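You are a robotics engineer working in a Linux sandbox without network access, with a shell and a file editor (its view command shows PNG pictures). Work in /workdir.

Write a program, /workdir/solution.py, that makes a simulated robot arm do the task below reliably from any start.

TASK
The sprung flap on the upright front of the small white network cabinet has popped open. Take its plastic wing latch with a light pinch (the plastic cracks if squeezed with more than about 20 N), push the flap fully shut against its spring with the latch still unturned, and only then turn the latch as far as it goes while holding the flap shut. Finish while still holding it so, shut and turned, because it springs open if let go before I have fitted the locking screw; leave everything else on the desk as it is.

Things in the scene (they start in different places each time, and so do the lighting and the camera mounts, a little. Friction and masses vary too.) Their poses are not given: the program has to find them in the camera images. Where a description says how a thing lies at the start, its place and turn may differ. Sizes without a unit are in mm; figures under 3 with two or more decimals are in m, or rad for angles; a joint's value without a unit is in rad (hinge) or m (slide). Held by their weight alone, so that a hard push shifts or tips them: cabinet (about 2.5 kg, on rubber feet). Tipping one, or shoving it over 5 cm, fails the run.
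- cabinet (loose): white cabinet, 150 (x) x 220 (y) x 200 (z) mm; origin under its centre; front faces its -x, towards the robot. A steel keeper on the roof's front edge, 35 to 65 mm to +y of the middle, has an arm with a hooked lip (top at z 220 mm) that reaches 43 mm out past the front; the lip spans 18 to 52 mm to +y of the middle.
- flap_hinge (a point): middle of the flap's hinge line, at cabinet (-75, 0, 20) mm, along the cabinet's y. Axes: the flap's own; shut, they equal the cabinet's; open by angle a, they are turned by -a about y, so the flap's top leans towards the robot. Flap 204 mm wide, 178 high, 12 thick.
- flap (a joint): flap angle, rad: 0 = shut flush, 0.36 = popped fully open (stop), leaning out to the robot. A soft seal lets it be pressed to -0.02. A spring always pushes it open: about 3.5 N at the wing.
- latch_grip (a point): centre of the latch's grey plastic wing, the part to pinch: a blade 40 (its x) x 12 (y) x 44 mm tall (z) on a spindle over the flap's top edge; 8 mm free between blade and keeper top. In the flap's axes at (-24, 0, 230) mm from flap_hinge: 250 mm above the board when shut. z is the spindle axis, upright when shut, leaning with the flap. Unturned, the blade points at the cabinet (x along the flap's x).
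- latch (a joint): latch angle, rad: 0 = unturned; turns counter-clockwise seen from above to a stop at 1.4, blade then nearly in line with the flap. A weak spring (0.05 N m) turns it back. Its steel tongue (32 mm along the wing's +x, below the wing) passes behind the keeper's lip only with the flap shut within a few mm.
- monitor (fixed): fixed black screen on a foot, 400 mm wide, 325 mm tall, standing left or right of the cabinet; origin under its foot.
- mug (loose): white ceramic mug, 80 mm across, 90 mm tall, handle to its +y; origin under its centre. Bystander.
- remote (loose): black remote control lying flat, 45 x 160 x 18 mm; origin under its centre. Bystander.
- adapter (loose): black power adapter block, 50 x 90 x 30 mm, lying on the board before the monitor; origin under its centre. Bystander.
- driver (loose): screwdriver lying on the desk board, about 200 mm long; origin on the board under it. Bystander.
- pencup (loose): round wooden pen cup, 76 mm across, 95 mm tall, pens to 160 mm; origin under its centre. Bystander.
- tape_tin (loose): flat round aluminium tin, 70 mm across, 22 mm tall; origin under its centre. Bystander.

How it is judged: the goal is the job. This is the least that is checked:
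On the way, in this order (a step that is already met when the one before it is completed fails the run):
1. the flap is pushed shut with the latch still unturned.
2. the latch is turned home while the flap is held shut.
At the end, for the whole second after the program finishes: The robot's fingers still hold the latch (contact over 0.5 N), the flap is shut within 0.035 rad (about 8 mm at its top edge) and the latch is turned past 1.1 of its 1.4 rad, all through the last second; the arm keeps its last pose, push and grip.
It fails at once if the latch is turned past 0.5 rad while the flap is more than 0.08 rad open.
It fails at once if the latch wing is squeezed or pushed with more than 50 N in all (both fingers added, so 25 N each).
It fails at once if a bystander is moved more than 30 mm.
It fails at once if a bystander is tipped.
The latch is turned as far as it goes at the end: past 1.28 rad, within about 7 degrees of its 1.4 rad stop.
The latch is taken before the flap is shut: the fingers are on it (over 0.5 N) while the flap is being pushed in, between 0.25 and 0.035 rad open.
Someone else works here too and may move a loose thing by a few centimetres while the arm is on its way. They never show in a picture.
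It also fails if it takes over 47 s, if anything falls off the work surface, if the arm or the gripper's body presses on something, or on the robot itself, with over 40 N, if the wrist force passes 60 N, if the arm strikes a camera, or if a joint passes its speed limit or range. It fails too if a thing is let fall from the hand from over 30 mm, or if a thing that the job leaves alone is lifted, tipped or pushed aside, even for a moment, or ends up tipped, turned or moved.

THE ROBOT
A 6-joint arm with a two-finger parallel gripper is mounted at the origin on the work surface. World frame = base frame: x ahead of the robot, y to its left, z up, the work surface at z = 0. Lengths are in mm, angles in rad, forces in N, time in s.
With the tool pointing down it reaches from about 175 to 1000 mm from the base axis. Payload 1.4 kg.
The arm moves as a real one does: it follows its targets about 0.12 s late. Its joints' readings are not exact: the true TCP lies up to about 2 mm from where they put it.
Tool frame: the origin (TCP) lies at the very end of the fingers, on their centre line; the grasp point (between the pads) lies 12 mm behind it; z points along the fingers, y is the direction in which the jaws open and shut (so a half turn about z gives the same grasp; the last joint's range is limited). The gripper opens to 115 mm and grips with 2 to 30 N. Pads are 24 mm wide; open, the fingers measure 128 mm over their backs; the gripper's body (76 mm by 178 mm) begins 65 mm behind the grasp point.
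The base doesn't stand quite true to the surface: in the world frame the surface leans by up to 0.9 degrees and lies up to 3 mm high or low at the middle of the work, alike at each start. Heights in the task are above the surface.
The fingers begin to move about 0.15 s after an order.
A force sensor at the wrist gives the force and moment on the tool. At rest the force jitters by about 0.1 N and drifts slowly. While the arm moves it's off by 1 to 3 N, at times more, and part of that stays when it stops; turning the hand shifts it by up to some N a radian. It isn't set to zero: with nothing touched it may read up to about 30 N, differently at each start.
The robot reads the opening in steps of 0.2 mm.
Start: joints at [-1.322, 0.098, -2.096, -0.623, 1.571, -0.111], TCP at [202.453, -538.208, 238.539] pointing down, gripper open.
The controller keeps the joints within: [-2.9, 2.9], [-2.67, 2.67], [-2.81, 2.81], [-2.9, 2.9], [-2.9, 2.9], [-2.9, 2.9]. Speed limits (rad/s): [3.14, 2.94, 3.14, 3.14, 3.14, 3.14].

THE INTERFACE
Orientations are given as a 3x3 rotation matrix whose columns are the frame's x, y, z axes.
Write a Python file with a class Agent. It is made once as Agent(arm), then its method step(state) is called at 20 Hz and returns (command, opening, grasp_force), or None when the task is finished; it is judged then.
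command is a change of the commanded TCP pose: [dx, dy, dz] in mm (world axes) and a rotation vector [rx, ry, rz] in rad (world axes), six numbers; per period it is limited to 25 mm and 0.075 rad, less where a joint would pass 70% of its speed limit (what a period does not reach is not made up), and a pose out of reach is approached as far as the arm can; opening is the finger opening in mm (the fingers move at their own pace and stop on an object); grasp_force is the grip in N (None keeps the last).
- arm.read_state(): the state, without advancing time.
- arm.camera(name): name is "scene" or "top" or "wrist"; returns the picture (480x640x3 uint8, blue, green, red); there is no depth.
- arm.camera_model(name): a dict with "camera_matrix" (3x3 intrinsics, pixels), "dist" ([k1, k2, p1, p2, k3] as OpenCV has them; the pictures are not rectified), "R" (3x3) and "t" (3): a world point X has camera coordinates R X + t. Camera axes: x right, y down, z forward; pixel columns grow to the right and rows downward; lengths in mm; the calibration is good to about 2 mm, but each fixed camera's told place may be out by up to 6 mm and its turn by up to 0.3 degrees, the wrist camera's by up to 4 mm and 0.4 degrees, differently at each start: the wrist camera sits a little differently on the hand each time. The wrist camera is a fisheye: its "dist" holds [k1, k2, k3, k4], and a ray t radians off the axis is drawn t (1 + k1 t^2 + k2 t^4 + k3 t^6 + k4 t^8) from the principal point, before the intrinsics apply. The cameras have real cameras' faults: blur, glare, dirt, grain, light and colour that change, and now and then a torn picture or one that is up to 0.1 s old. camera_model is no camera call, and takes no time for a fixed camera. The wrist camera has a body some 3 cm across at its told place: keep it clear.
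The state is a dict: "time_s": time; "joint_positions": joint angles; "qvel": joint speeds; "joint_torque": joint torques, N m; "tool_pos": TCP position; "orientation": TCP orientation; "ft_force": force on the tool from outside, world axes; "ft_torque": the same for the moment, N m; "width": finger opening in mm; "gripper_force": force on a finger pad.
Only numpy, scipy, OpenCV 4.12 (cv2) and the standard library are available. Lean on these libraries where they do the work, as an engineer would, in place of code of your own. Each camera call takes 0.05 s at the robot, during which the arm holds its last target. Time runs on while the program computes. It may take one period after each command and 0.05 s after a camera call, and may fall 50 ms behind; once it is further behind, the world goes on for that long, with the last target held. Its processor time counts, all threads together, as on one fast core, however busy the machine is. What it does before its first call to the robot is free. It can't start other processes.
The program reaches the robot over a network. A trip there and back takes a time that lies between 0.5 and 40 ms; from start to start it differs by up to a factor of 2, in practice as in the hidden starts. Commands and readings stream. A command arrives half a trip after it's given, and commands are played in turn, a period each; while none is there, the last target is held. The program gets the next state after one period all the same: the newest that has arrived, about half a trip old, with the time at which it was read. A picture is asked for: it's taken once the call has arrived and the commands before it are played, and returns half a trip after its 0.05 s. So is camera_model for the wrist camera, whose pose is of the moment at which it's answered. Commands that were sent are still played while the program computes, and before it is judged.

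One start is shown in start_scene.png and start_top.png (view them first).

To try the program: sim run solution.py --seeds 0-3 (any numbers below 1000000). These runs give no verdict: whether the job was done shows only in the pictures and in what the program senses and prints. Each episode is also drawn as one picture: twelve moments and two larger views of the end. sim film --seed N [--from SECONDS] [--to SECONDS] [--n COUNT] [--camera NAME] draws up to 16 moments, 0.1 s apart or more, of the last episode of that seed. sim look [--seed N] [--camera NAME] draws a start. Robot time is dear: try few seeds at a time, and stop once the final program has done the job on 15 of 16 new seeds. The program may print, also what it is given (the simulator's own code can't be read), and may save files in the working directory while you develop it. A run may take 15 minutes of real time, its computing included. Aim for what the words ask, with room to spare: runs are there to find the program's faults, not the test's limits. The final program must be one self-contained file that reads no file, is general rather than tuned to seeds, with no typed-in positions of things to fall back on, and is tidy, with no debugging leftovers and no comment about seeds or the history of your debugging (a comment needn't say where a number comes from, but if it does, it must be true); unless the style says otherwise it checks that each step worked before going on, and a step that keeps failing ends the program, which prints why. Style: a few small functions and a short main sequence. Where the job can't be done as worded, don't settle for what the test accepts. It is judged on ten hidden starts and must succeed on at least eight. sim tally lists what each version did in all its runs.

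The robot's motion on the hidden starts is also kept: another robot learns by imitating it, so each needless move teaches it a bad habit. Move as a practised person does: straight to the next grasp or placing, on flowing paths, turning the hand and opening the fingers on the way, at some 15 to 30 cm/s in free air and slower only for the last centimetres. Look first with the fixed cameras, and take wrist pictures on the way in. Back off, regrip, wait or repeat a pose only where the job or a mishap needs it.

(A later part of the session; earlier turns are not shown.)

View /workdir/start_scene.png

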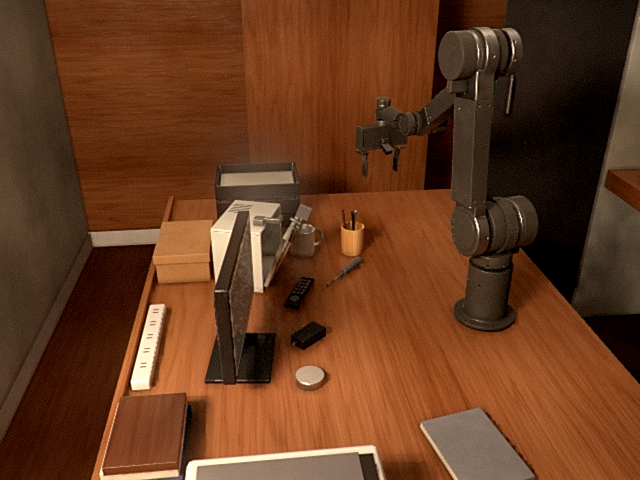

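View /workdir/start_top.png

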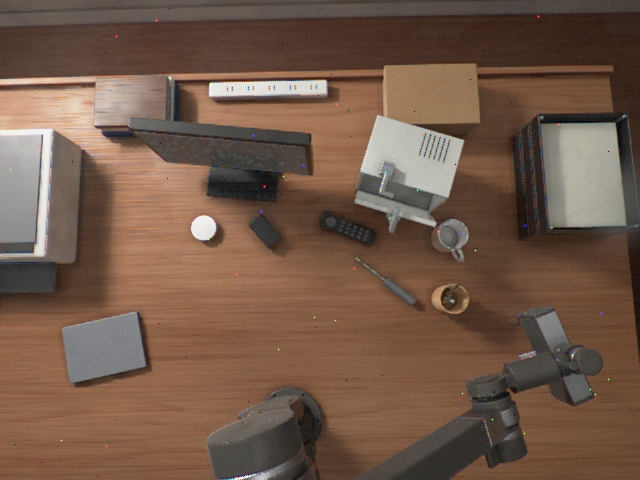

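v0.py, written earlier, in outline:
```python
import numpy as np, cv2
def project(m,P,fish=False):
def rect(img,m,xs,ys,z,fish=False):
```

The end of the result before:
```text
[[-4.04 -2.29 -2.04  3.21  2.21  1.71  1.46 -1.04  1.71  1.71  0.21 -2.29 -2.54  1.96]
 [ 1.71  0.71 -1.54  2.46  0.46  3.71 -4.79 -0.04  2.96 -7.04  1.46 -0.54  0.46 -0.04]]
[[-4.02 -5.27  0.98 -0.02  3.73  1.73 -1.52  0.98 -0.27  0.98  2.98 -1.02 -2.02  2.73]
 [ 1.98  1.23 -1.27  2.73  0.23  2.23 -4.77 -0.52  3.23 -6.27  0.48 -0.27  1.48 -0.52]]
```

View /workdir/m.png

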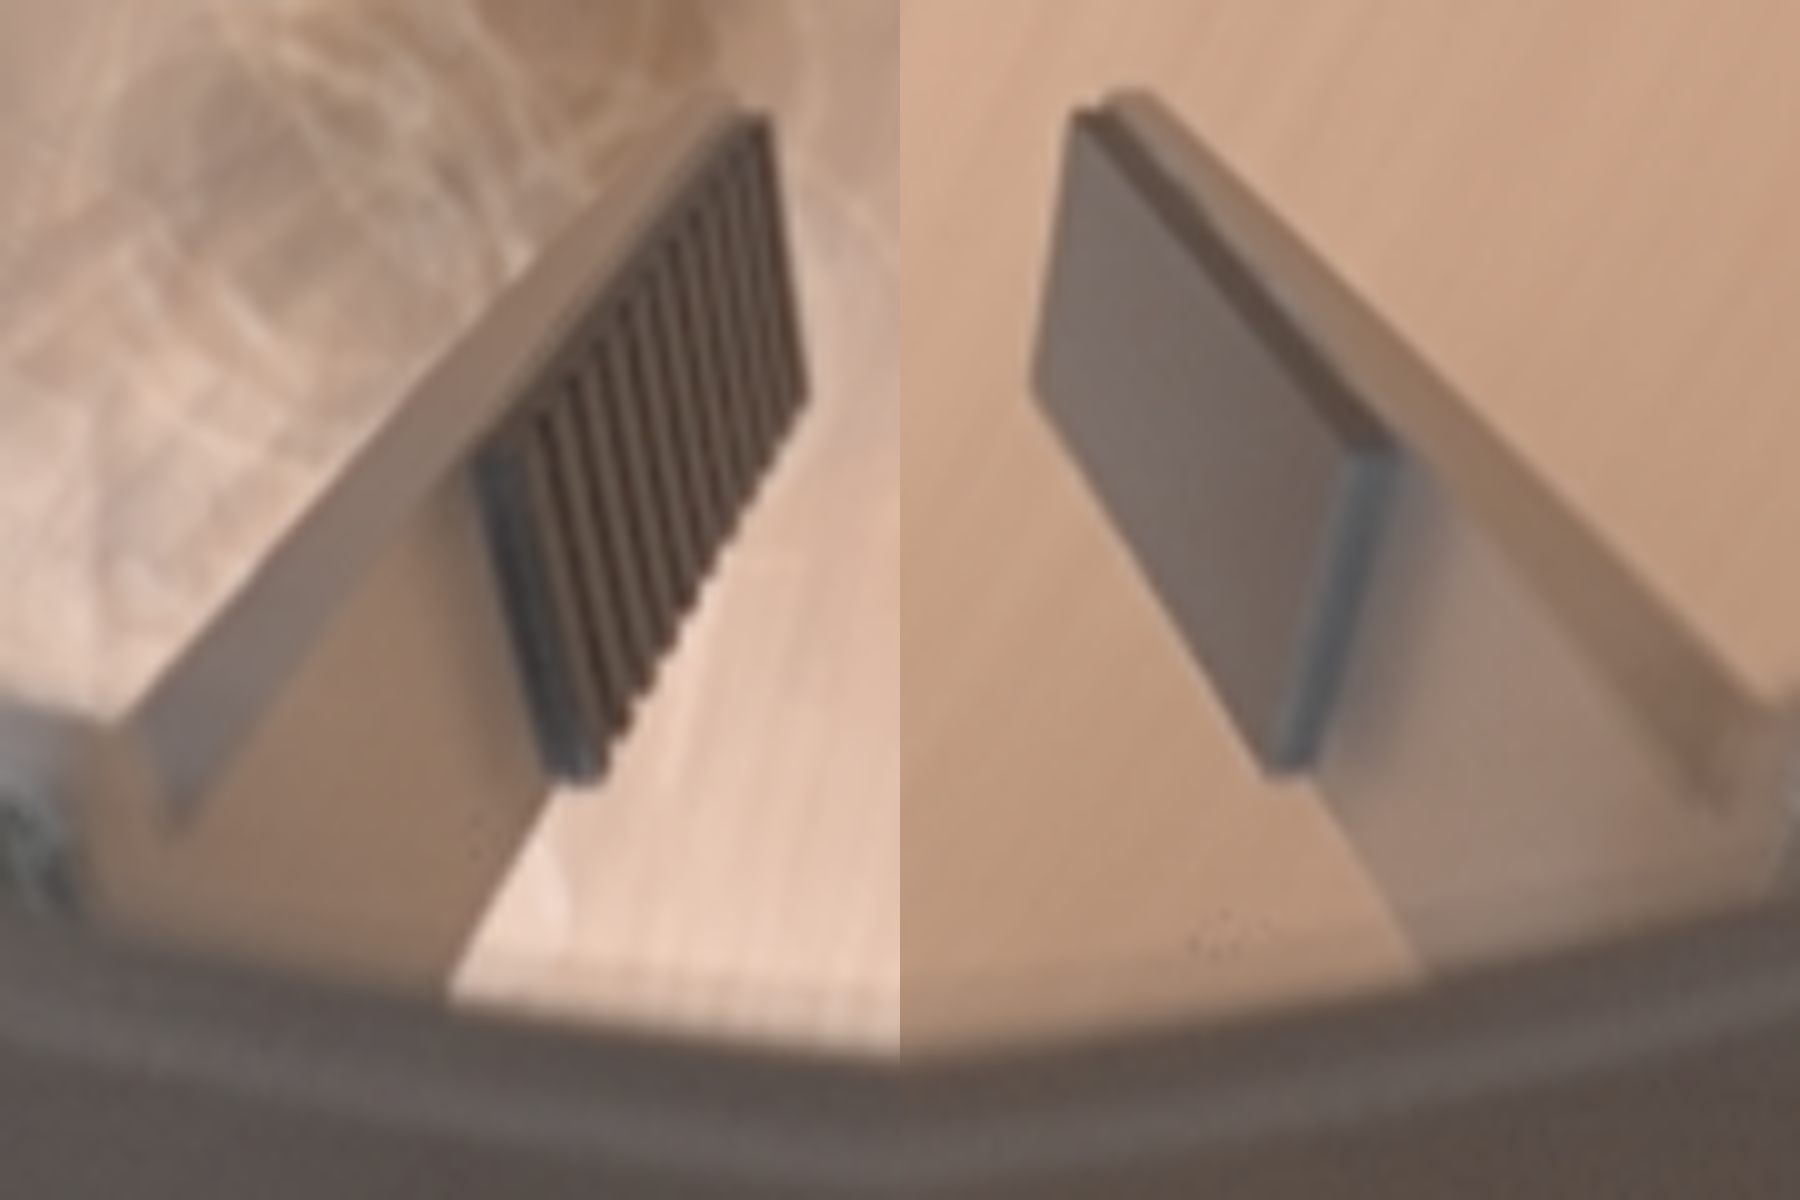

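```bash
cd /workdir; cat > hand1.py <<'E'
from v0 import *
import pickle,glob
np.set_printoptions(precision=2,suppress=True,linewidth=200)
d=pickle.load(open(sorted(glob.glob('data/g*'))[0],'rb'));m=d['wrist_m'];st=d['st'];R=st['orientation']
Rc=m['R']@R;C=R.T@(-m['R'].T@m['t']-st['tool_pos'])
def ray(u,v):
    x=cv2.fisheye.undistortPoints(np.array([[[u,v]]],float),m['camera_matrix'],m['dist'])[0,0];return Rc.T@np.r_[x,1]
def hit(X,Y,ax,val):
    u=(165+X/10 if X<900 else 395+(X-900)/10)-.45;v=280+Y/10-.45
    r=ray(u,v);return C+r*(val-C[ax])/r[ax]
for n,X,Y in (('tipnear',772,112),('tipfar',812,395),('rearfar',605,785),('rearnear',520,450)): print(n,hit(X,Y,1,-57.5))
for n,X,Y in (('tipnear',1070,110),('tipfar',1030,390),('rearfar',1268,778),('rearnear',1350,455)): print(n,hit(X,Y,1,57.5))
for X,Y in ((710,90),(115,720),(1145,90),(1770,700)): print('outer',hit(X,Y,0,12.))
for X,Y in ((555,790),(450,1000),(1310,780),(1425,970)): print('far',hit(X,Y,0,-12.))
# body edge
D=[pickle.load(open(f,'rb')) for f in sorted(glob.glob('data/g*'))]
ys=[]
for d in D:
    g=d['wrist'][0].astype('f4').mean(2)
    ys.append([np.diff(g[365:410,x-4:x+5].mean(1)).argmin()+365.5 for x in (250,322,395)])
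ys=np.array(ys);print(ys.T,ys.mean(0))
for x,y in zip((250,322,395),ys.mean(0)):
    r=ray(x,y);print([C+r*(z-C[2])/r[2] for z in (-77,-85,-95,-105)])
E
python3 hand1.py
```

```text
tipnear [ 11.   -57.5   -3.71]
tipfar [-10.79 -57.5   -3.43]
rearfar [-11.19 -57.5  -48.21]
rearnear [ 11.18 -57.5  -48.96]
tipnear [ 9.45 57.5  -0.3 ]
tipfar [-12.43  57.5   -0.65]
rearfar [-12.09  57.5  -47.86]
rearnear [  9.44  57.5  -47.76]
outer [ 12.   -62.24  -2.62]
outer [ 12.   -66.96 -76.39]
outer [12.   61.73 -3.24]
outer [ 12.    66.47 -76.78]
far [-12.   -60.78 -48.23]
far [-12.   -60.32 -66.39]
far [-12.    59.89 -48.67]
far [-12.    59.93 -65.76]
[[385.5 383.5 383.5 385.5 386.5 388.5 373.5 385.5 386.5 371.5 387.5 383.5 384.5 384.5]
 [389.5 385.5 387.5 388.5 389.5 392.5 375.5 387.5 390.5 374.5 391.5 386.5 388.5 387.5]
 [385.5 381.5 383.5 385.5 386.5 387.5 372.5 383.5 386.5 371.5 387.5 382.5 385.5 384.5]] [383.57 386.79 383.14]
[array([ -0.17, -33.93, -77.  ]), array([  7.98, -30.62, -85.  ]), array([ 18.17, -26.49, -95.  ]), array([  28.35,  -22.36, -105.  ])]
[array([  0.12,  -4.01, -77.  ]), array([  8.24,  -4.  , -85.  ]), array([ 18.38,  -3.98, -95.  ]), array([  28.53,   -3.96, -105.  ])]
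[array([  0.06,  26.28, -77.  ]), array([  8.18,  22.97, -85.  ]), array([ 18.34,  18.82, -95.  ]), array([  28.49,   14.67, -105.  ])]
```

```bash
cd /workdir; cat > vis.py <<'E'
import cv2
import numpy as np
from scipy.optimize import least_squares
from scipy.spatial.transform import Rotation

cv2.setNumThreads(1)

HINGE = np.array([-75., 0., 20.])
WING = np.array([-24., 0., 230.])
POPPED = 0.36
ROOF_Z = 200.


def pose(shift=(0, 0, 0), turn=(0, 0, 0)):
    """4x4 transform from a translation and a rotation vector."""
    T = np.eye(4)
    T[:3, :3] = cv2.Rodrigues(np.array(turn, float))[0]
    T[:3, 3] = shift
    return T


def frame(R, p):
    T = np.eye(4)
    T[:3, :3], T[:3, 3] = R, p
    return T


def apply(T, points):
    return points @ T[:3, :3].T + T[:3, 3]


def flap_frame(angle):
    return pose(HINGE, (0, -angle, 0))


def project(lens, points):
    """Pixels of points given in the camera's frame."""
    model = cv2.fisheye if len(lens["dist"]) == 4 else cv2
    zero = np.zeros(3)
    return model.projectPoints(points[None], zero, zero, lens["camera_matrix"], lens["dist"])[0].reshape(-1, 2)


def edges(*segments):
    """Samples along (from, to, count, side) segments: points, points a step further on, sides.
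    Side is +1 or -1 for the side of the edge that is brighter, 0 for either."""
    points, ahead, sides = [], [], []
    for a, b, count, side in segments:
        a, b = np.array(a, float), np.array(b, float)
        points.append(np.linspace(a, b, count))
        ahead.append(points[-1] + (b - a) / np.linalg.norm(b - a))
        sides.append(np.full(count, side))
    return np.vstack(points), np.vstack(ahead), np.concatenate(sides)


def find_edges(gray, pixels, ahead, sides, reach):
    """Search across each predicted edge; returns normals, found pixels and which were found."""
    along = ahead - pixels
    along /= np.linalg.norm(along, axis=1, keepdims=True)
    normal = along[:, ::-1] * (1, -1)
    steps = np.arange(-reach - 1, reach + 1.1, 0.5)
    grid = pixels[:, None] + steps[:, None] * normal[:, None]
    profile = sum(cv2.remap(gray, np.float32(grid + k * along[:, None]), None, cv2.INTER_CUBIC)
                  for k in (-1.5, 0, 1.5)) / 3
    slope = profile[:, 2:] - profile[:, :-2]
    steps = steps[1:-1]
    slope = np.where(sides[:, None, None] == 0, abs(slope), slope * sides[:, None, None])
    slope = np.linalg.norm(np.maximum(slope, 0), axis=2)
    inner = slope[:, 1:-1]
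    peaks = inner * (inner >= slope[:, :-2]) * (inner >= slope[:, 2:])
    best = (peaks / (1 + (steps[1:-1] / reach) ** 2)).argmax(1)
    rows = np.arange(len(pixels))
    a, b, c = (slope[rows, best + k] for k in range(3))
    offset = steps[best + 1] + 0.25 * (c - a) / np.maximum(2 * b - a - c, 1e-6)
    return normal, pixels + offset[:, None] * normal, peaks[rows, best] > 3


def fit_edges(picture, lens, place, sides, spread, reaches):
    """Fit the parameters x of place(x) -> (edge points, points ahead) in the camera's frame.
    Each parameter is expected within its spread of zero. Returns x and which samples agree."""
    gray = cv2.GaussianBlur(np.float32(cv2.medianBlur(picture, 3)), (0, 0), 0.7)
    x = np.zeros(len(spread))
    for reach in reaches:
        points, ahead = place(x * spread)
        pixels = project(lens, points)
        normal, found, seen = find_edges(gray, pixels, project(lens, ahead), sides, reach)
        gap = ((found - pixels) * normal).sum(1)
        J = np.array([((project(lens, place((x + d) * spread)[0]) - pixels) * normal).sum(1)
                      for d in np.eye(len(x)) * 0.01]).T * 100
        step = np.zeros(len(x))
        for scale in np.geomspace(reach / 2, max(reach / 8, 0.4), 6):
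            weight = seen / (1 + ((gap - J @ step) / scale) ** 2) ** 2
            step = np.linalg.solve((J.T * weight) @ J + np.eye(len(x)), (J.T * weight) @ gap - x)
        x += step
    fit_edges.dbg = (pixels, found, gap - J @ step, seen)
    return x * spread, seen & (abs(gap - J @ step) < 1)


ROOF_EDGES = edges(((75, 104, 200), (75, -104, 200), 30, 1), ((70, -110, 200), (-70, -110, 200), 20, 1),
                   ((-75, -104, 200), (-75, 30, 200), 16, 1), ((-75, 70, 200), (-75, 104, 200), 5, 1),
                   ((-70, 110, 200), (70, 110, 200), 20, 1))
FLAP_EDGES = edges(((-12, -98, 178), (-12, -25, 178), 14, 1), ((-12, 25, 178), (-12, 98, 178), 14, 1),
                   ((-3, -102, 178), (-9, -102, 178), 3, 1), ((-9, 102, 178), (-3, 102, 178), 3, 1),
                   ((-40, 6, 251), (-14, 6, 251), 8, 0), ((-14, -6, 251), (-40, -6, 251), 8, 0),
                   ((-44, -3, 251), (-44, 3, 251), 4, 0))


def fit_cabinet(picture, lens, camera, cabinet, angle, spread, reaches):
    """Refine the cabinet's pose and the flap's angle; returns them and the share of edges that agree."""
    view = np.linalg.inv(camera) @ cabinet
    middle = pose((0, 0, ROOF_Z))

    def moved(x):
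        return middle @ pose(x[:3], x[3:6]) @ np.linalg.inv(middle)

    def place(x):
        T = view @ moved(x)
        F = T @ flap_frame(angle + x[6])
        return [np.vstack([apply(T, ROOF_EDGES[k]), apply(F, FLAP_EDGES[k])]) for k in (0, 1)]

    x, agree = fit_edges(picture, lens, place, np.r_[ROOF_EDGES[2], FLAP_EDGES[2]], np.array(spread), reaches)
    return cabinet @ moved(x), angle + x[6], agree.mean()


def match_roof(picture, lens, camera, centre, reach, yaws):
    """The upright cabinet pose within reach (x, y) of centre whose roof outline best fits the picture."""
    cell, half = 4., 36
    xs, ys = (c + cell * np.arange(-(r // cell) - half, r // cell + half + 1) for c, r in zip(centre, reach))
    plane = np.stack(np.meshgrid(xs, ys, [ROOF_Z], indexing="ij"), -1).reshape(-1, 3)
    pixels = project(lens, apply(np.linalg.inv(camera), plane)).reshape(len(xs), len(ys), 2)
    white = cv2.remap(np.float32(cv2.medianBlur(picture.min(2), 3)), np.float32(pixels), None, cv2.INTER_LINEAR)
    X, Y = np.mgrid[-half:half + 1, -half:half + 1] * cell
    matches = []
    for yaw in yaws:
        c, s = np.cos(yaw), np.sin(yaw)
        outside = np.maximum(abs(c * X + s * Y) - 75, abs(c * Y - s * X) - 110)
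        band = abs(outside) < 12
        template = np.clip(-outside / 3, -1, 1)
        template = np.float32(band * (template - template[band].mean()))
        _, score, _, (j, i) = cv2.minMaxLoc(cv2.matchTemplate(white, template, cv2.TM_CCORR))
        matches.append((score / band.sum(), xs[i + half], ys[j + half], yaw))
    _, x, y, yaw = max(matches)
    return pose((x, y, 0), (0, 0, yaw))
E
cat > tv.py <<'E'
from vis import *
import pickle,glob,time
np.set_printoptions(precision=2,suppress=True,linewidth=200)
def show(T): return np.r_[apply(T@flap_frame(.36),WING),T[2,3],np.degrees(Rotation.from_matrix(T[:3,:3]).as_euler('xyz'))]
def draw(im,S=3):
    big=cv2.resize(im,None,fx=S,fy=S,interpolation=cv2.INTER_CUBIC)
    for p,f,g,s in zip(*fit_edges.dbg): cv2.circle(big,tuple(np.int32((f+.5)*S-.5)),2,(255,0,0) if not s else (0,255,0) if abs(g)<1 else (0,0,255),-1)
    return big
if __name__=='__main__':
  for f in sorted(glob.glob('data/g*')):
    d=pickle.load(open(f,'rb'));m=d['top_m'];cam=np.linalg.inv(frame(m['R'],m['t']))
    t=time.process_time();c=match_roof(d['top'][0],m,cam,(630,0),(200,480),np.arange(-.8,.81,.05));t1=time.process_time()
    c2,a,q=fit_cabinet(d['top'][0],m,cam,c,.36,(10,10,1,.003,.003,.05,.003),(4,2));print(show(c),show(c2),round(q,2),round(t1-t,3),round(time.process_time()-t1,3))
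  out=[]
  for f in sorted(glob.glob('data/h*')):
    d=pickle.load(open(f,'rb'));c=d['p'];c0=pose((c[0],c[1],0),(0,0,c[2]));print(f,show(c0))
    for k,(im,m,a,b,_) in enumerate(d['pics']):
        if not k: continue
        cam=np.linalg.inv(frame(m['R'],m['t']))
        t=time.process_time();c=match_roof(im,m,cam,c0[:2,3],(60,60),d['p'][2]+np.arange(-.3,.31,.05));t1=time.process_time()
        c2,an,q=fit_cabinet(im,m,cam,c,.36,(10,10,5,.01,.01,.05,.01),(8,4,2,2));print(show(c2),round(an,3),round(q,2),round(t1-t,3),round(time.process_time()-t1,3),b['tool_pos']-a['tool_pos'])
        if k==7: out.append(draw(im)[200:1100,500:1400])
  cv2.imwrite('m.png',np.vstack([np.hstack(out[:2]),np.hstack(out[2:])]))
E
python3 tv.py
```

View /workdir/m.png

```text
[ 485.28 -241.63  226.8     0.      0.      0.     25.78] [ 486.61 -236.38  226.81    0.     -0.      0.     26.3 ] 0.18 0.427 0.02
[469.06 200.16 226.8    0.     0.     0.   -14.32] [471.97 199.34 226.78  -0.01   0.    -0.   -16.15] 0.15 0.168 0.015
[ 438.34 -278.8   226.8     0.      0.      0.    -20.05] [ 442.26 -277.85  226.81    0.03    0.     -0.01  -23.03] 0.19 0.098 0.014
[405.37 201.57 226.8    0.     0.     0.   -28.65] [401.46 205.65 226.81   0.01  -0.     0.   -28.73] 0.21 0.081 0.015
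[ 431.07 -300.54  226.8     0.      0.      0.    -11.46] [ 434.01 -302.76  226.8     0.     -0.      0.    -13.02] 0.12 0.092 0.015
[511.49 248.75 226.8    0.     0.     0.   -17.19] [515.08 248.8  226.81   0.02   0.    -0.   -18.78] 0.12 0.072 0.014
[503.49 320.75 226.8    0.     0.     0.   -17.19] [497.52 320.76 226.8   -0.    -0.     0.   -16.33] 0.13 0.596 0.012
[451.52 172.   226.8    0.     0.     0.     0.  ] [444.12 173.24 226.77  -0.04  -0.     0.    -2.13] 0.27 0.068 0.014
[549.28 185.63 226.8    0.     0.     0.   -25.78] [548.59 193.62 226.81   0.    -0.     0.   -26.06] 0.16 0.07 0.016
[ 409.06 -323.84  226.8     0.      0.      0.    -14.32] [ 410.92 -327.79  226.81    0.01    0.      0.    -13.79] 0.09 0.497 0.013
[487.74 208.92 226.8    0.     0.     0.    -2.86] [491.5  213.35 226.85   0.05   0.    -0.    -2.3 ] 0.21 0.064 0.013
[ 479.74 -132.92  226.8     0.      0.      0.      2.86] [ 485.8  -136.28  226.85    0.04    0.01    0.      2.8 ] 0.28 0.079 0.016
[479.07 220.54 226.8    0.     0.     0.    11.46] [474.5  214.45 226.76  -0.04   0.    -0.    10.53] 0.2 0.074 0.014
[ 507.52 -200.    226.8     0.      0.      0.      0.  ] [ 511.25 -194.84  226.83    0.05    0.     -0.      1.65] 0.23 0.196 0.014
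data/h632_170.pk [453.52 170.   226.8    0.     0.     0.     0.  ]
[453.95 185.21 229.84   3.33   0.    -0.09   7.12] 0.361 0.17 0.084 0.021 [ 4.71 16.66  1.5 ]
[453.29 186.73 235.76   9.98  -0.15  -0.33   2.  ] 0.368 0.23 0.082 0.019 [ 3.16 11.07 -0.14]
[451.1  190.16 233.6    7.5   -0.13  -0.22  -0.16] 0.369 0.32 0.069 0.017 [ 2.12  7.37 -0.6 ]
[449.67 176.7  236.56  10.3   -0.27  -0.17  -0.53] 0.369 0.34 0.069 0.017 [0.03 0.01 0.08]
[446.68 177.01 237.84  11.92  -0.2   -0.28   0.63] 0.371 0.29 0.07 0.017 [-0.02  0.01  0.01]
[446.81 177.83 232.37   5.83  -0.13  -0.08  -0.96] 0.363 0.28 0.068 0.017 [ 0.   -0.    0.05]
[447.55 177.66 231.19   4.81  -0.13  -0.14  -0.73] 0.365 0.28 0.07 0.017 [-0.   -0.    0.01]
data/h644_-162.pk [ 482.52 -238.02  226.8     0.      0.      0.     25.21]
[ 480.57 -237.98  223.73   -3.99    0.      0.29   24.92] 0.354 0.16 0.078 0.017 [5.58 6.55 1.29]
[ 489.59 -237.2   228.15    1.38   -0.     -0.01   25.12] 0.359 0.15 0.069 0.017 [3.68 4.39 0.28]
[ 488.31 -240.15  228.69    1.97   -0.04   -0.03   25.12] 0.36 0.14 0.069 0.017 [ 2.52  2.95 -0.51]
[ 485.03 -243.33  227.16    0.06   -0.08    0.1    23.92] 0.357 0.18 0.07 0.016 [ 0.01  0.01 -0.  ]
[ 480.23 -245.35  228.65    1.88   -0.08   -0.01   24.39] 0.36 0.19 0.068 0.016 [-0.   -0.01  0.09]
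[ 473.79 -247.78  232.23    5.84   -0.1    -0.13   24.96] 0.365 0.15 0.067 0.017 [ 0.03 -0.01  0.11]
[ 477.41 -246.55  229.91    3.65   -0.02   -0.17   23.51] 0.36 0.14 0.068 0.016 [0.02 0.01 0.02]
data/h680_194.pk [508.47 243.33 226.8    0.     0.     0.   -16.04]
[494.85 262.36 228.22   1.31  -0.03   0.03 -13.24] 0.359 0.16 0.067 0.016 [ 6.12 18.65  1.26]
[503.67 256.96 233.18   7.07   0.    -0.22 -16.39] 0.368 0.23 0.068 0.017 [ 4.04 12.4  -0.16]
[503.11 255.31 231.47   5.04   0.    -0.12 -14.99] 0.365 0.26 0.068 0.016 [ 2.77  8.31 -0.63]
[499.21 247.54 234.57   7.82  -0.15  -0.02 -16.97] 0.363 0.37 0.068 0.016 [0.01 0.01 0.02]
[499.62 247.45 232.27   5.6   -0.22  -0.04 -16.86] 0.362 0.37 0.067 0.016 [ 0.   -0.01  0.05]
[502.9  246.53 230.71   3.78   0.02   0.04 -16.97] 0.359 0.34 0.068 0.016 [-0.   -0.01  0.08]
[503.   246.43 230.49   3.63   0.08   0.02 -16.98] 0.36 0.35 0.068 0.016 [0.   0.01 0.01]
data/h712_106.pk [553.69 188.42 226.8    0.     0.     0.   -27.5 ]
[535.1  190.12 226.54  -0.26  -0.05   0.   -22.07] 0.358 0.13 0.067 0.064 [ 7.25 17.53  1.23]
[545.23 199.42 229.06   2.44   0.03  -0.06 -26.01] 0.361 0.2 0.068 0.016 [ 4.81 11.68 -0.17]
[544.68 198.66 231.39   4.92   0.    -0.11 -28.03] 0.364 0.16 0.069 0.016 [ 3.3   7.8  -0.59]
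[541.74 189.65 229.55   3.02  -0.    -0.09 -27.83] 0.363 0.24 0.069 0.016 [-0.    0.02 -0.01]
[544.42 188.84 228.24   1.21  -0.04   0.08 -28.19] 0.365 0.28 0.067 0.016 [-0.02  0.01  0.04]
[541.2  191.02 221.5   -4.83  -0.01  -0.15 -26.89] 0.352 0.3 0.068 0.015 [0.01 0.02 0.1 ]
[543.58 189.44 226.33  -0.47  -0.22  -0.   -27.1 ] 0.367 0.31 0.068 0.015 [ 0.02 -0.02  0.03]
```

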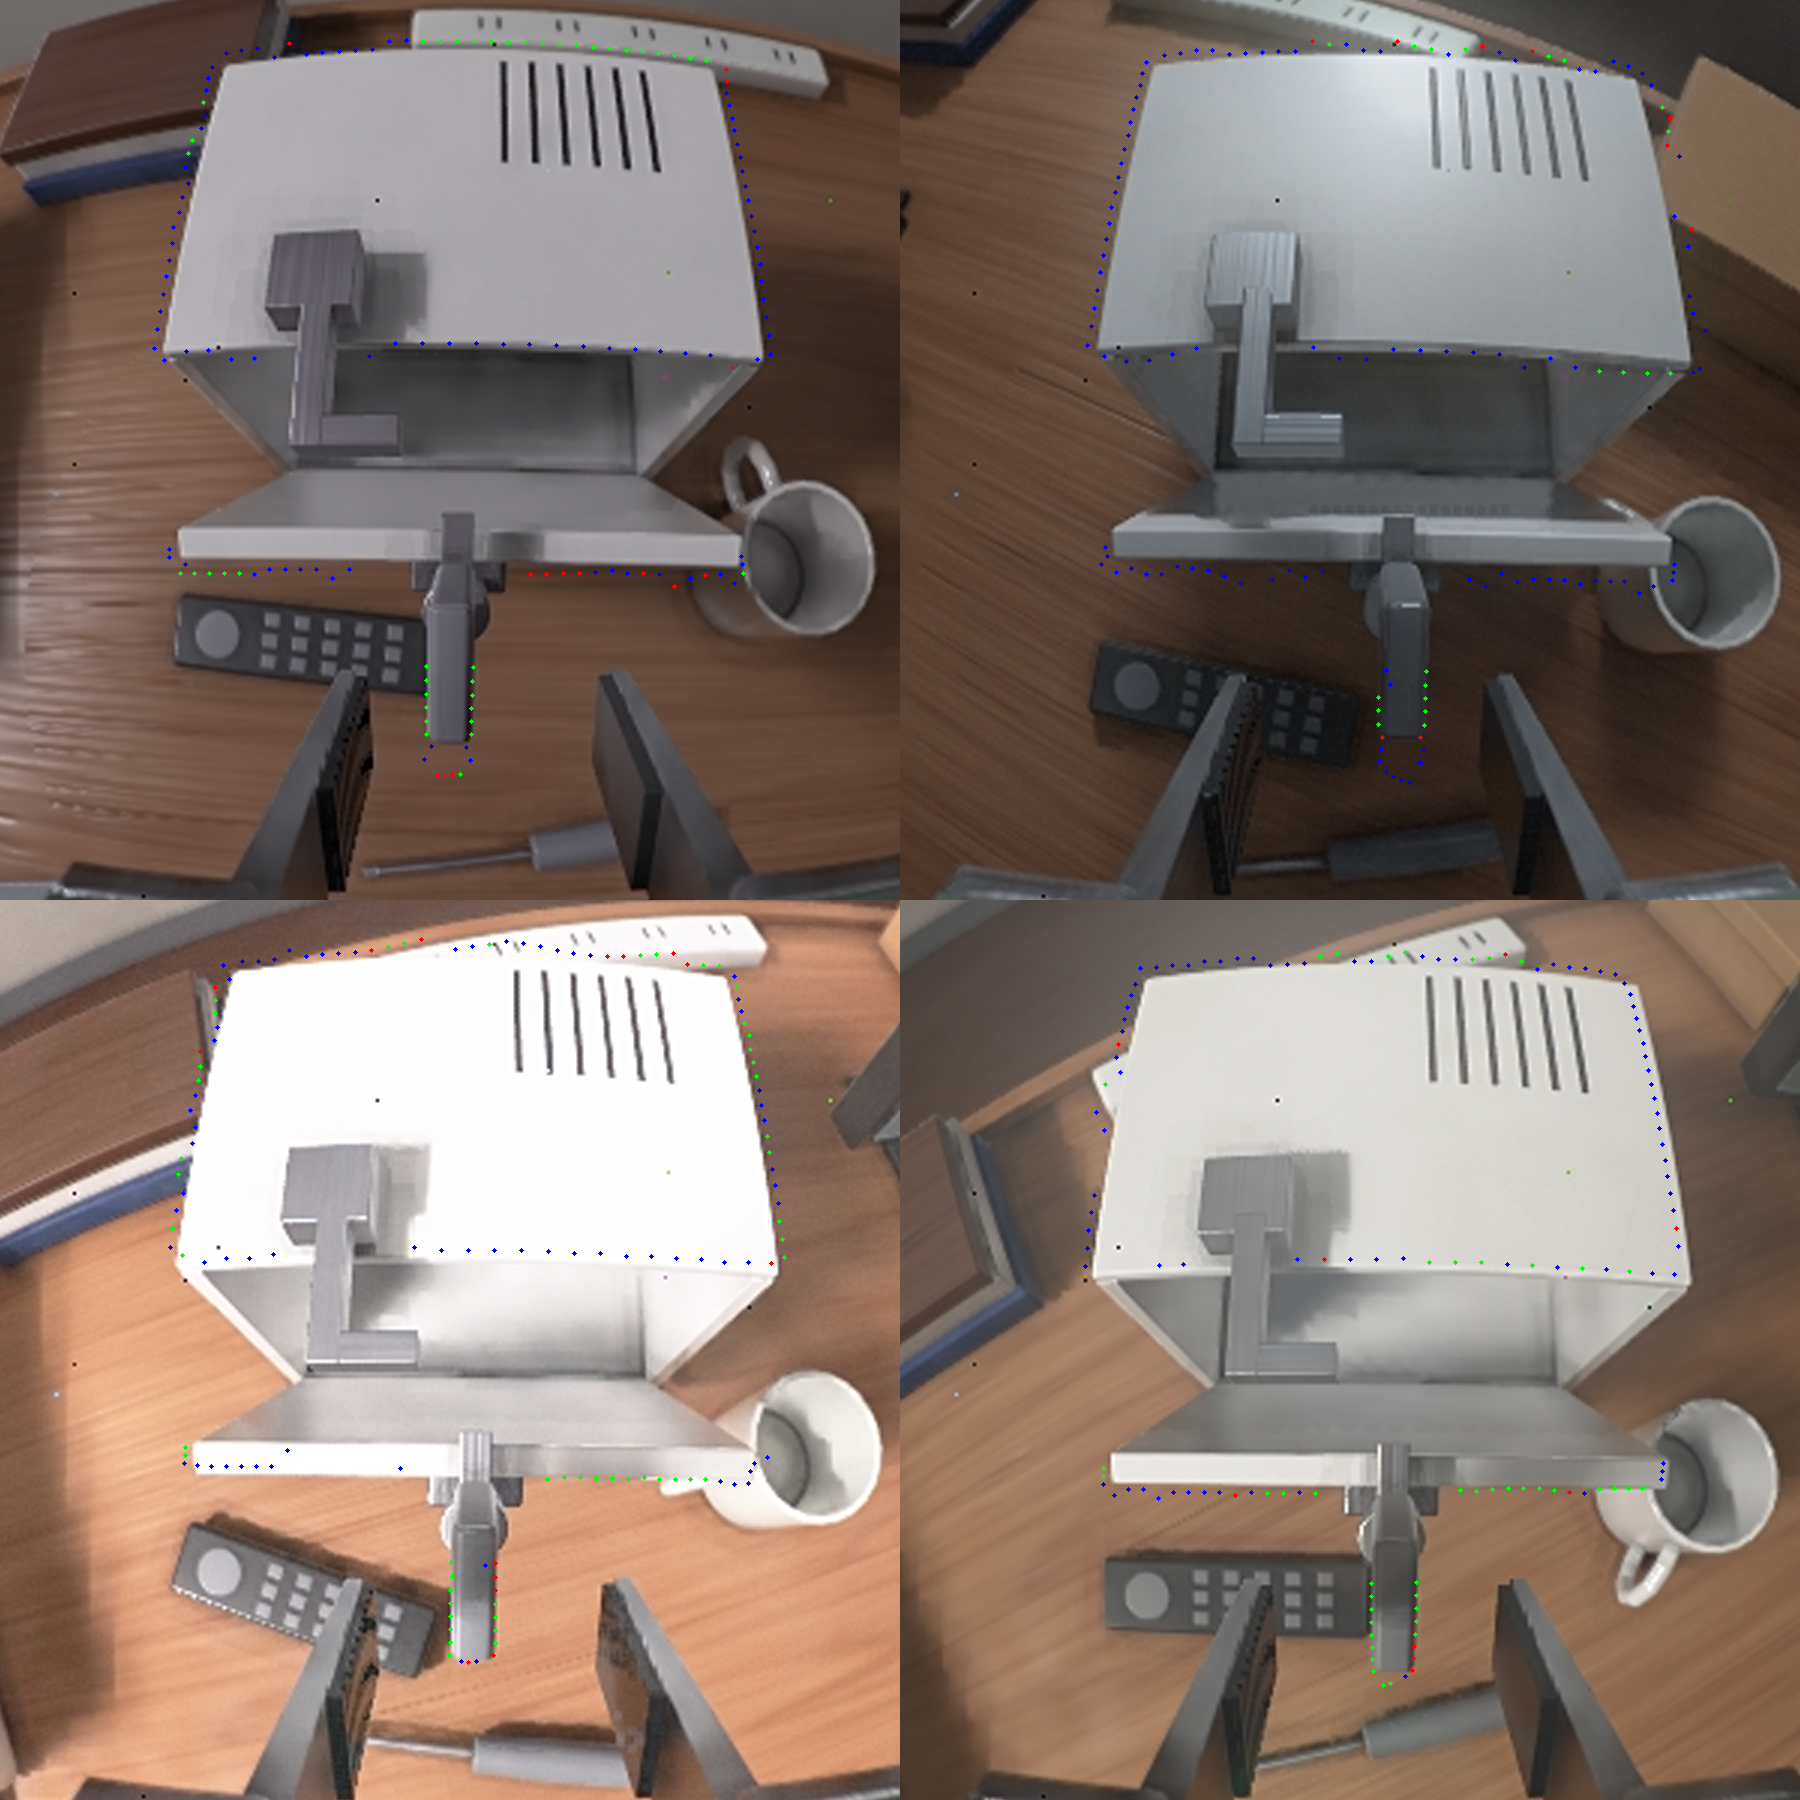

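```bash
cd /workdir; python3 - <<'E'
s=open('vis.py').read()
s=s.replace("along[:, ::-1] * (1, -1)","along[:, ::-1] * (-1, 1)")
s=s.replace('''    model = cv2.fisheye if len(lens["dist"]) == 4 else cv2
    zero = np.zeros(3)
    return model.projectPoints(points[None], zero, zero, lens["camera_matrix"], lens["dist"])[0].reshape(-1, 2)
''','''    K, dist = lens["camera_matrix"], lens["dist"]
    if len(dist) == 4:
        return cv2.fisheye.distortPoints((points[:, :2] / points[:, 2:])[None], K, dist)[0]
    return cv2.projectPoints(points, np.zeros(3), np.zeros(3), K, dist)[0][:, 0]
''')
open('vis.py','w').write(s)
E
export OPENBLAS_NUM_THREADS=1; python3 tv.py
```

View /workdir/m.png

```text
[ 485.28 -241.63  226.8     0.      0.      0.     25.78] [ 483.01 -236.79  226.59   -0.24    0.01    0.01   24.71] 0.93 0.752 0.014
[469.06 200.16 226.8    0.     0.     0.   -14.32] [468.81 198.15 226.41  -0.46  -0.04   0.02 -13.12] 0.94 0.174 0.014
[ 438.34 -278.8   226.8     0.      0.      0.    -20.05] [ 437.93 -276.72  226.7    -0.18   -0.02    0.03  -21.3 ] 0.83 0.089 0.013
[405.37 201.57 226.8    0.     0.     0.   -28.65] [407.22 200.76 226.97   0.16  -0.01   0.   -28.41] 0.9 0.101 0.015
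[ 431.07 -300.54  226.8     0.      0.      0.    -11.46] [ 430.76 -302.4   226.82   -0.01   -0.03    0.01  -11.33] 0.91 0.065 0.013
[511.49 248.75 226.8    0.     0.     0.   -17.19] [510.84 246.95 226.44  -0.4   -0.05   0.01 -16.79] 0.93 0.064 0.014
[503.49 320.75 226.8    0.     0.     0.   -17.19] [502.85 317.57 226.62  -0.2   -0.01   0.01 -16.37] 0.82 0.065 0.013
[451.52 172.   226.8    0.     0.     0.     0.  ] [453.57 173.99 226.47  -0.37  -0.03   0.01  -0.58] 0.94 0.076 0.015
[549.28 185.63 226.8    0.     0.     0.   -25.78] [552.63 189.27 226.56  -0.27  -0.04   0.01 -27.5 ] 0.93 0.072 0.013
[ 409.06 -323.84  226.8     0.      0.      0.    -14.32] [ 408.   -327.27  226.75   -0.11   -0.03    0.02  -13.46] 0.87 0.066 0.013
[487.74 208.92 226.8    0.     0.     0.    -2.86] [487.39 212.83 226.43  -0.4   -0.03   0.01  -4.  ] 0.94 0.072 0.014
[ 479.74 -132.92  226.8     0.      0.      0.      2.86] [ 478.91 -126.45  226.51   -0.4    -0.01    0.03    1.33] 0.94 0.064 0.015
[479.07 220.54 226.8    0.     0.     0.    11.46] [480.43 226.14 226.39  -0.53  -0.04   0.04   9.71] 0.98 0.067 0.016
[ 507.52 -200.    226.8     0.      0.      0.      0.  ] [ 506.95 -196.03  226.93    0.17   -0.03   -0.01   -1.02] 0.94 0.067 0.016
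data/h632_170.pk [453.52 170.   226.8    0.     0.     0.     0.  ]
[449.94 193.85 229.26   0.76   0.1    0.55   1.  ] 0.351 0.88 0.079 0.015 [ 4.71 16.66  1.5 ]
[454.48 189.72 225.45  -2.81  -0.28   0.47   0.08] 0.354 0.97 0.068 0.015 [ 3.16 11.07 -0.14]
[455.55 190.65 225.22  -3.76  -0.21   0.7    0.18] 0.353 0.8 0.075 0.019 [ 2.12  7.37 -0.6 ]
[453.11 177.   224.3   -3.86  -0.22   0.44  -0.95] 0.358 0.97 0.073 0.015 [0.03 0.01 0.08]
[453.19 177.25 224.41  -3.97  -0.21   0.51  -0.96] 0.358 0.97 0.07 0.014 [-0.02  0.01  0.01]
[453.32 177.54 224.67  -3.87  -0.15   0.56  -0.99] 0.359 0.99 0.067 0.018 [ 0.   -0.    0.05]
[453.32 177.58 224.6   -3.96  -0.17   0.57  -1.  ] 0.358 0.98 0.068 0.014 [-0.   -0.    0.01]
data/h644_-162.pk [ 482.52 -238.02  226.8     0.      0.      0.     25.21]
[ 489.54 -231.85  223.94   -4.53    0.04    0.54   26.54] 0.362 0.9 0.067 0.015 [5.58 6.55 1.29]
[ 489.21 -236.48  223.04   -6.33    0.12    0.83   26.08] 0.365 0.9 0.068 0.013 [3.68 4.39 0.28]
[ 487.76 -238.92  221.41   -7.99    0.04    0.84   25.39] 0.364 0.92 0.066 0.014 [ 2.52  2.95 -0.51]
[ 485.28 -243.2   221.48   -8.47    0.06    1.02   24.4 ] 0.364 0.96 0.065 0.014 [ 0.01  0.01 -0.  ]
[ 485.9  -243.17  222.71   -7.81    0.1     1.21   24.42] 0.363 1.0 0.065 0.014 [-0.   -0.01  0.09]
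[ 486.46 -243.09  223.2    -7.52    0.14    1.28   24.43] 0.364 0.98 0.065 0.014 [ 0.03 -0.01  0.11]
[ 486.39 -243.11  223.15   -7.6     0.17    1.28   24.42] 0.364 0.97 0.064 0.014 [0.02 0.01 0.02]
data/h680_194.pk [508.47 243.33 226.8    0.     0.     0.   -16.04]
[500.25 259.99 227.88   1.5    0.43  -0.13 -15.26] 0.348 0.83 0.082 0.014 [ 6.12 18.65  1.26]
[502.84 258.18 229.8    2.18  -0.17   0.26 -15.75] 0.345 0.91 0.066 0.014 [ 4.04 12.4  -0.16]
[503.77 255.06 227.93   0.33  -0.39   0.26 -16.13] 0.347 0.85 0.064 0.014 [ 2.77  8.31 -0.63]
[503.22 246.36 223.51  -3.44  -0.35   0.05 -16.78] 0.357 0.88 0.064 0.013 [0.01 0.01 0.02]
[503.21 246.34 223.59  -3.66  -0.22   0.15 -16.82] 0.358 0.83 0.064 0.014 [ 0.   -0.01  0.05]
[503.39 246.45 223.6   -3.83  -0.24   0.2  -16.85] 0.359 0.77 0.071 0.016 [-0.   -0.01  0.08]
[503.4  246.4  223.51  -3.98  -0.23   0.22 -16.84] 0.359 0.8 0.066 0.015 [0.   0.01 0.01]
data/h712_106.pk [553.69 188.42 226.8    0.     0.     0.   -27.5 ]
[547.42 202.98 222.93  -5.03  -0.49   0.38 -27.05] 0.349 0.95 0.067 0.014 [ 7.25 17.53  1.23]
[547.51 199.91 224.67  -3.27  -0.62   0.37 -27.37] 0.348 0.92 0.066 0.014 [ 4.81 11.68 -0.17]
[547.48 196.1  222.6   -4.93  -0.71   0.24 -27.7 ] 0.355 0.89 0.066 0.014 [ 3.3   7.8  -0.59]
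[543.87 187.81 221.22  -5.81  -0.59   0.08 -28.11] 0.356 0.96 0.066 0.014 [-0.    0.02 -0.01]
[544.04 188.54 221.23  -5.86  -0.67   0.1  -28.17] 0.357 0.92 0.067 0.014 [-0.02  0.01  0.04]
[544.21 188.8  221.27  -5.99  -0.66   0.15 -28.19] 0.359 0.9 0.066 0.014 [0.01 0.02 0.1 ]
[544.2  188.84 221.23  -6.03  -0.65   0.15 -28.21] 0.359 0.91 0.066 0.014 [ 0.02 -0.02  0.03]
```

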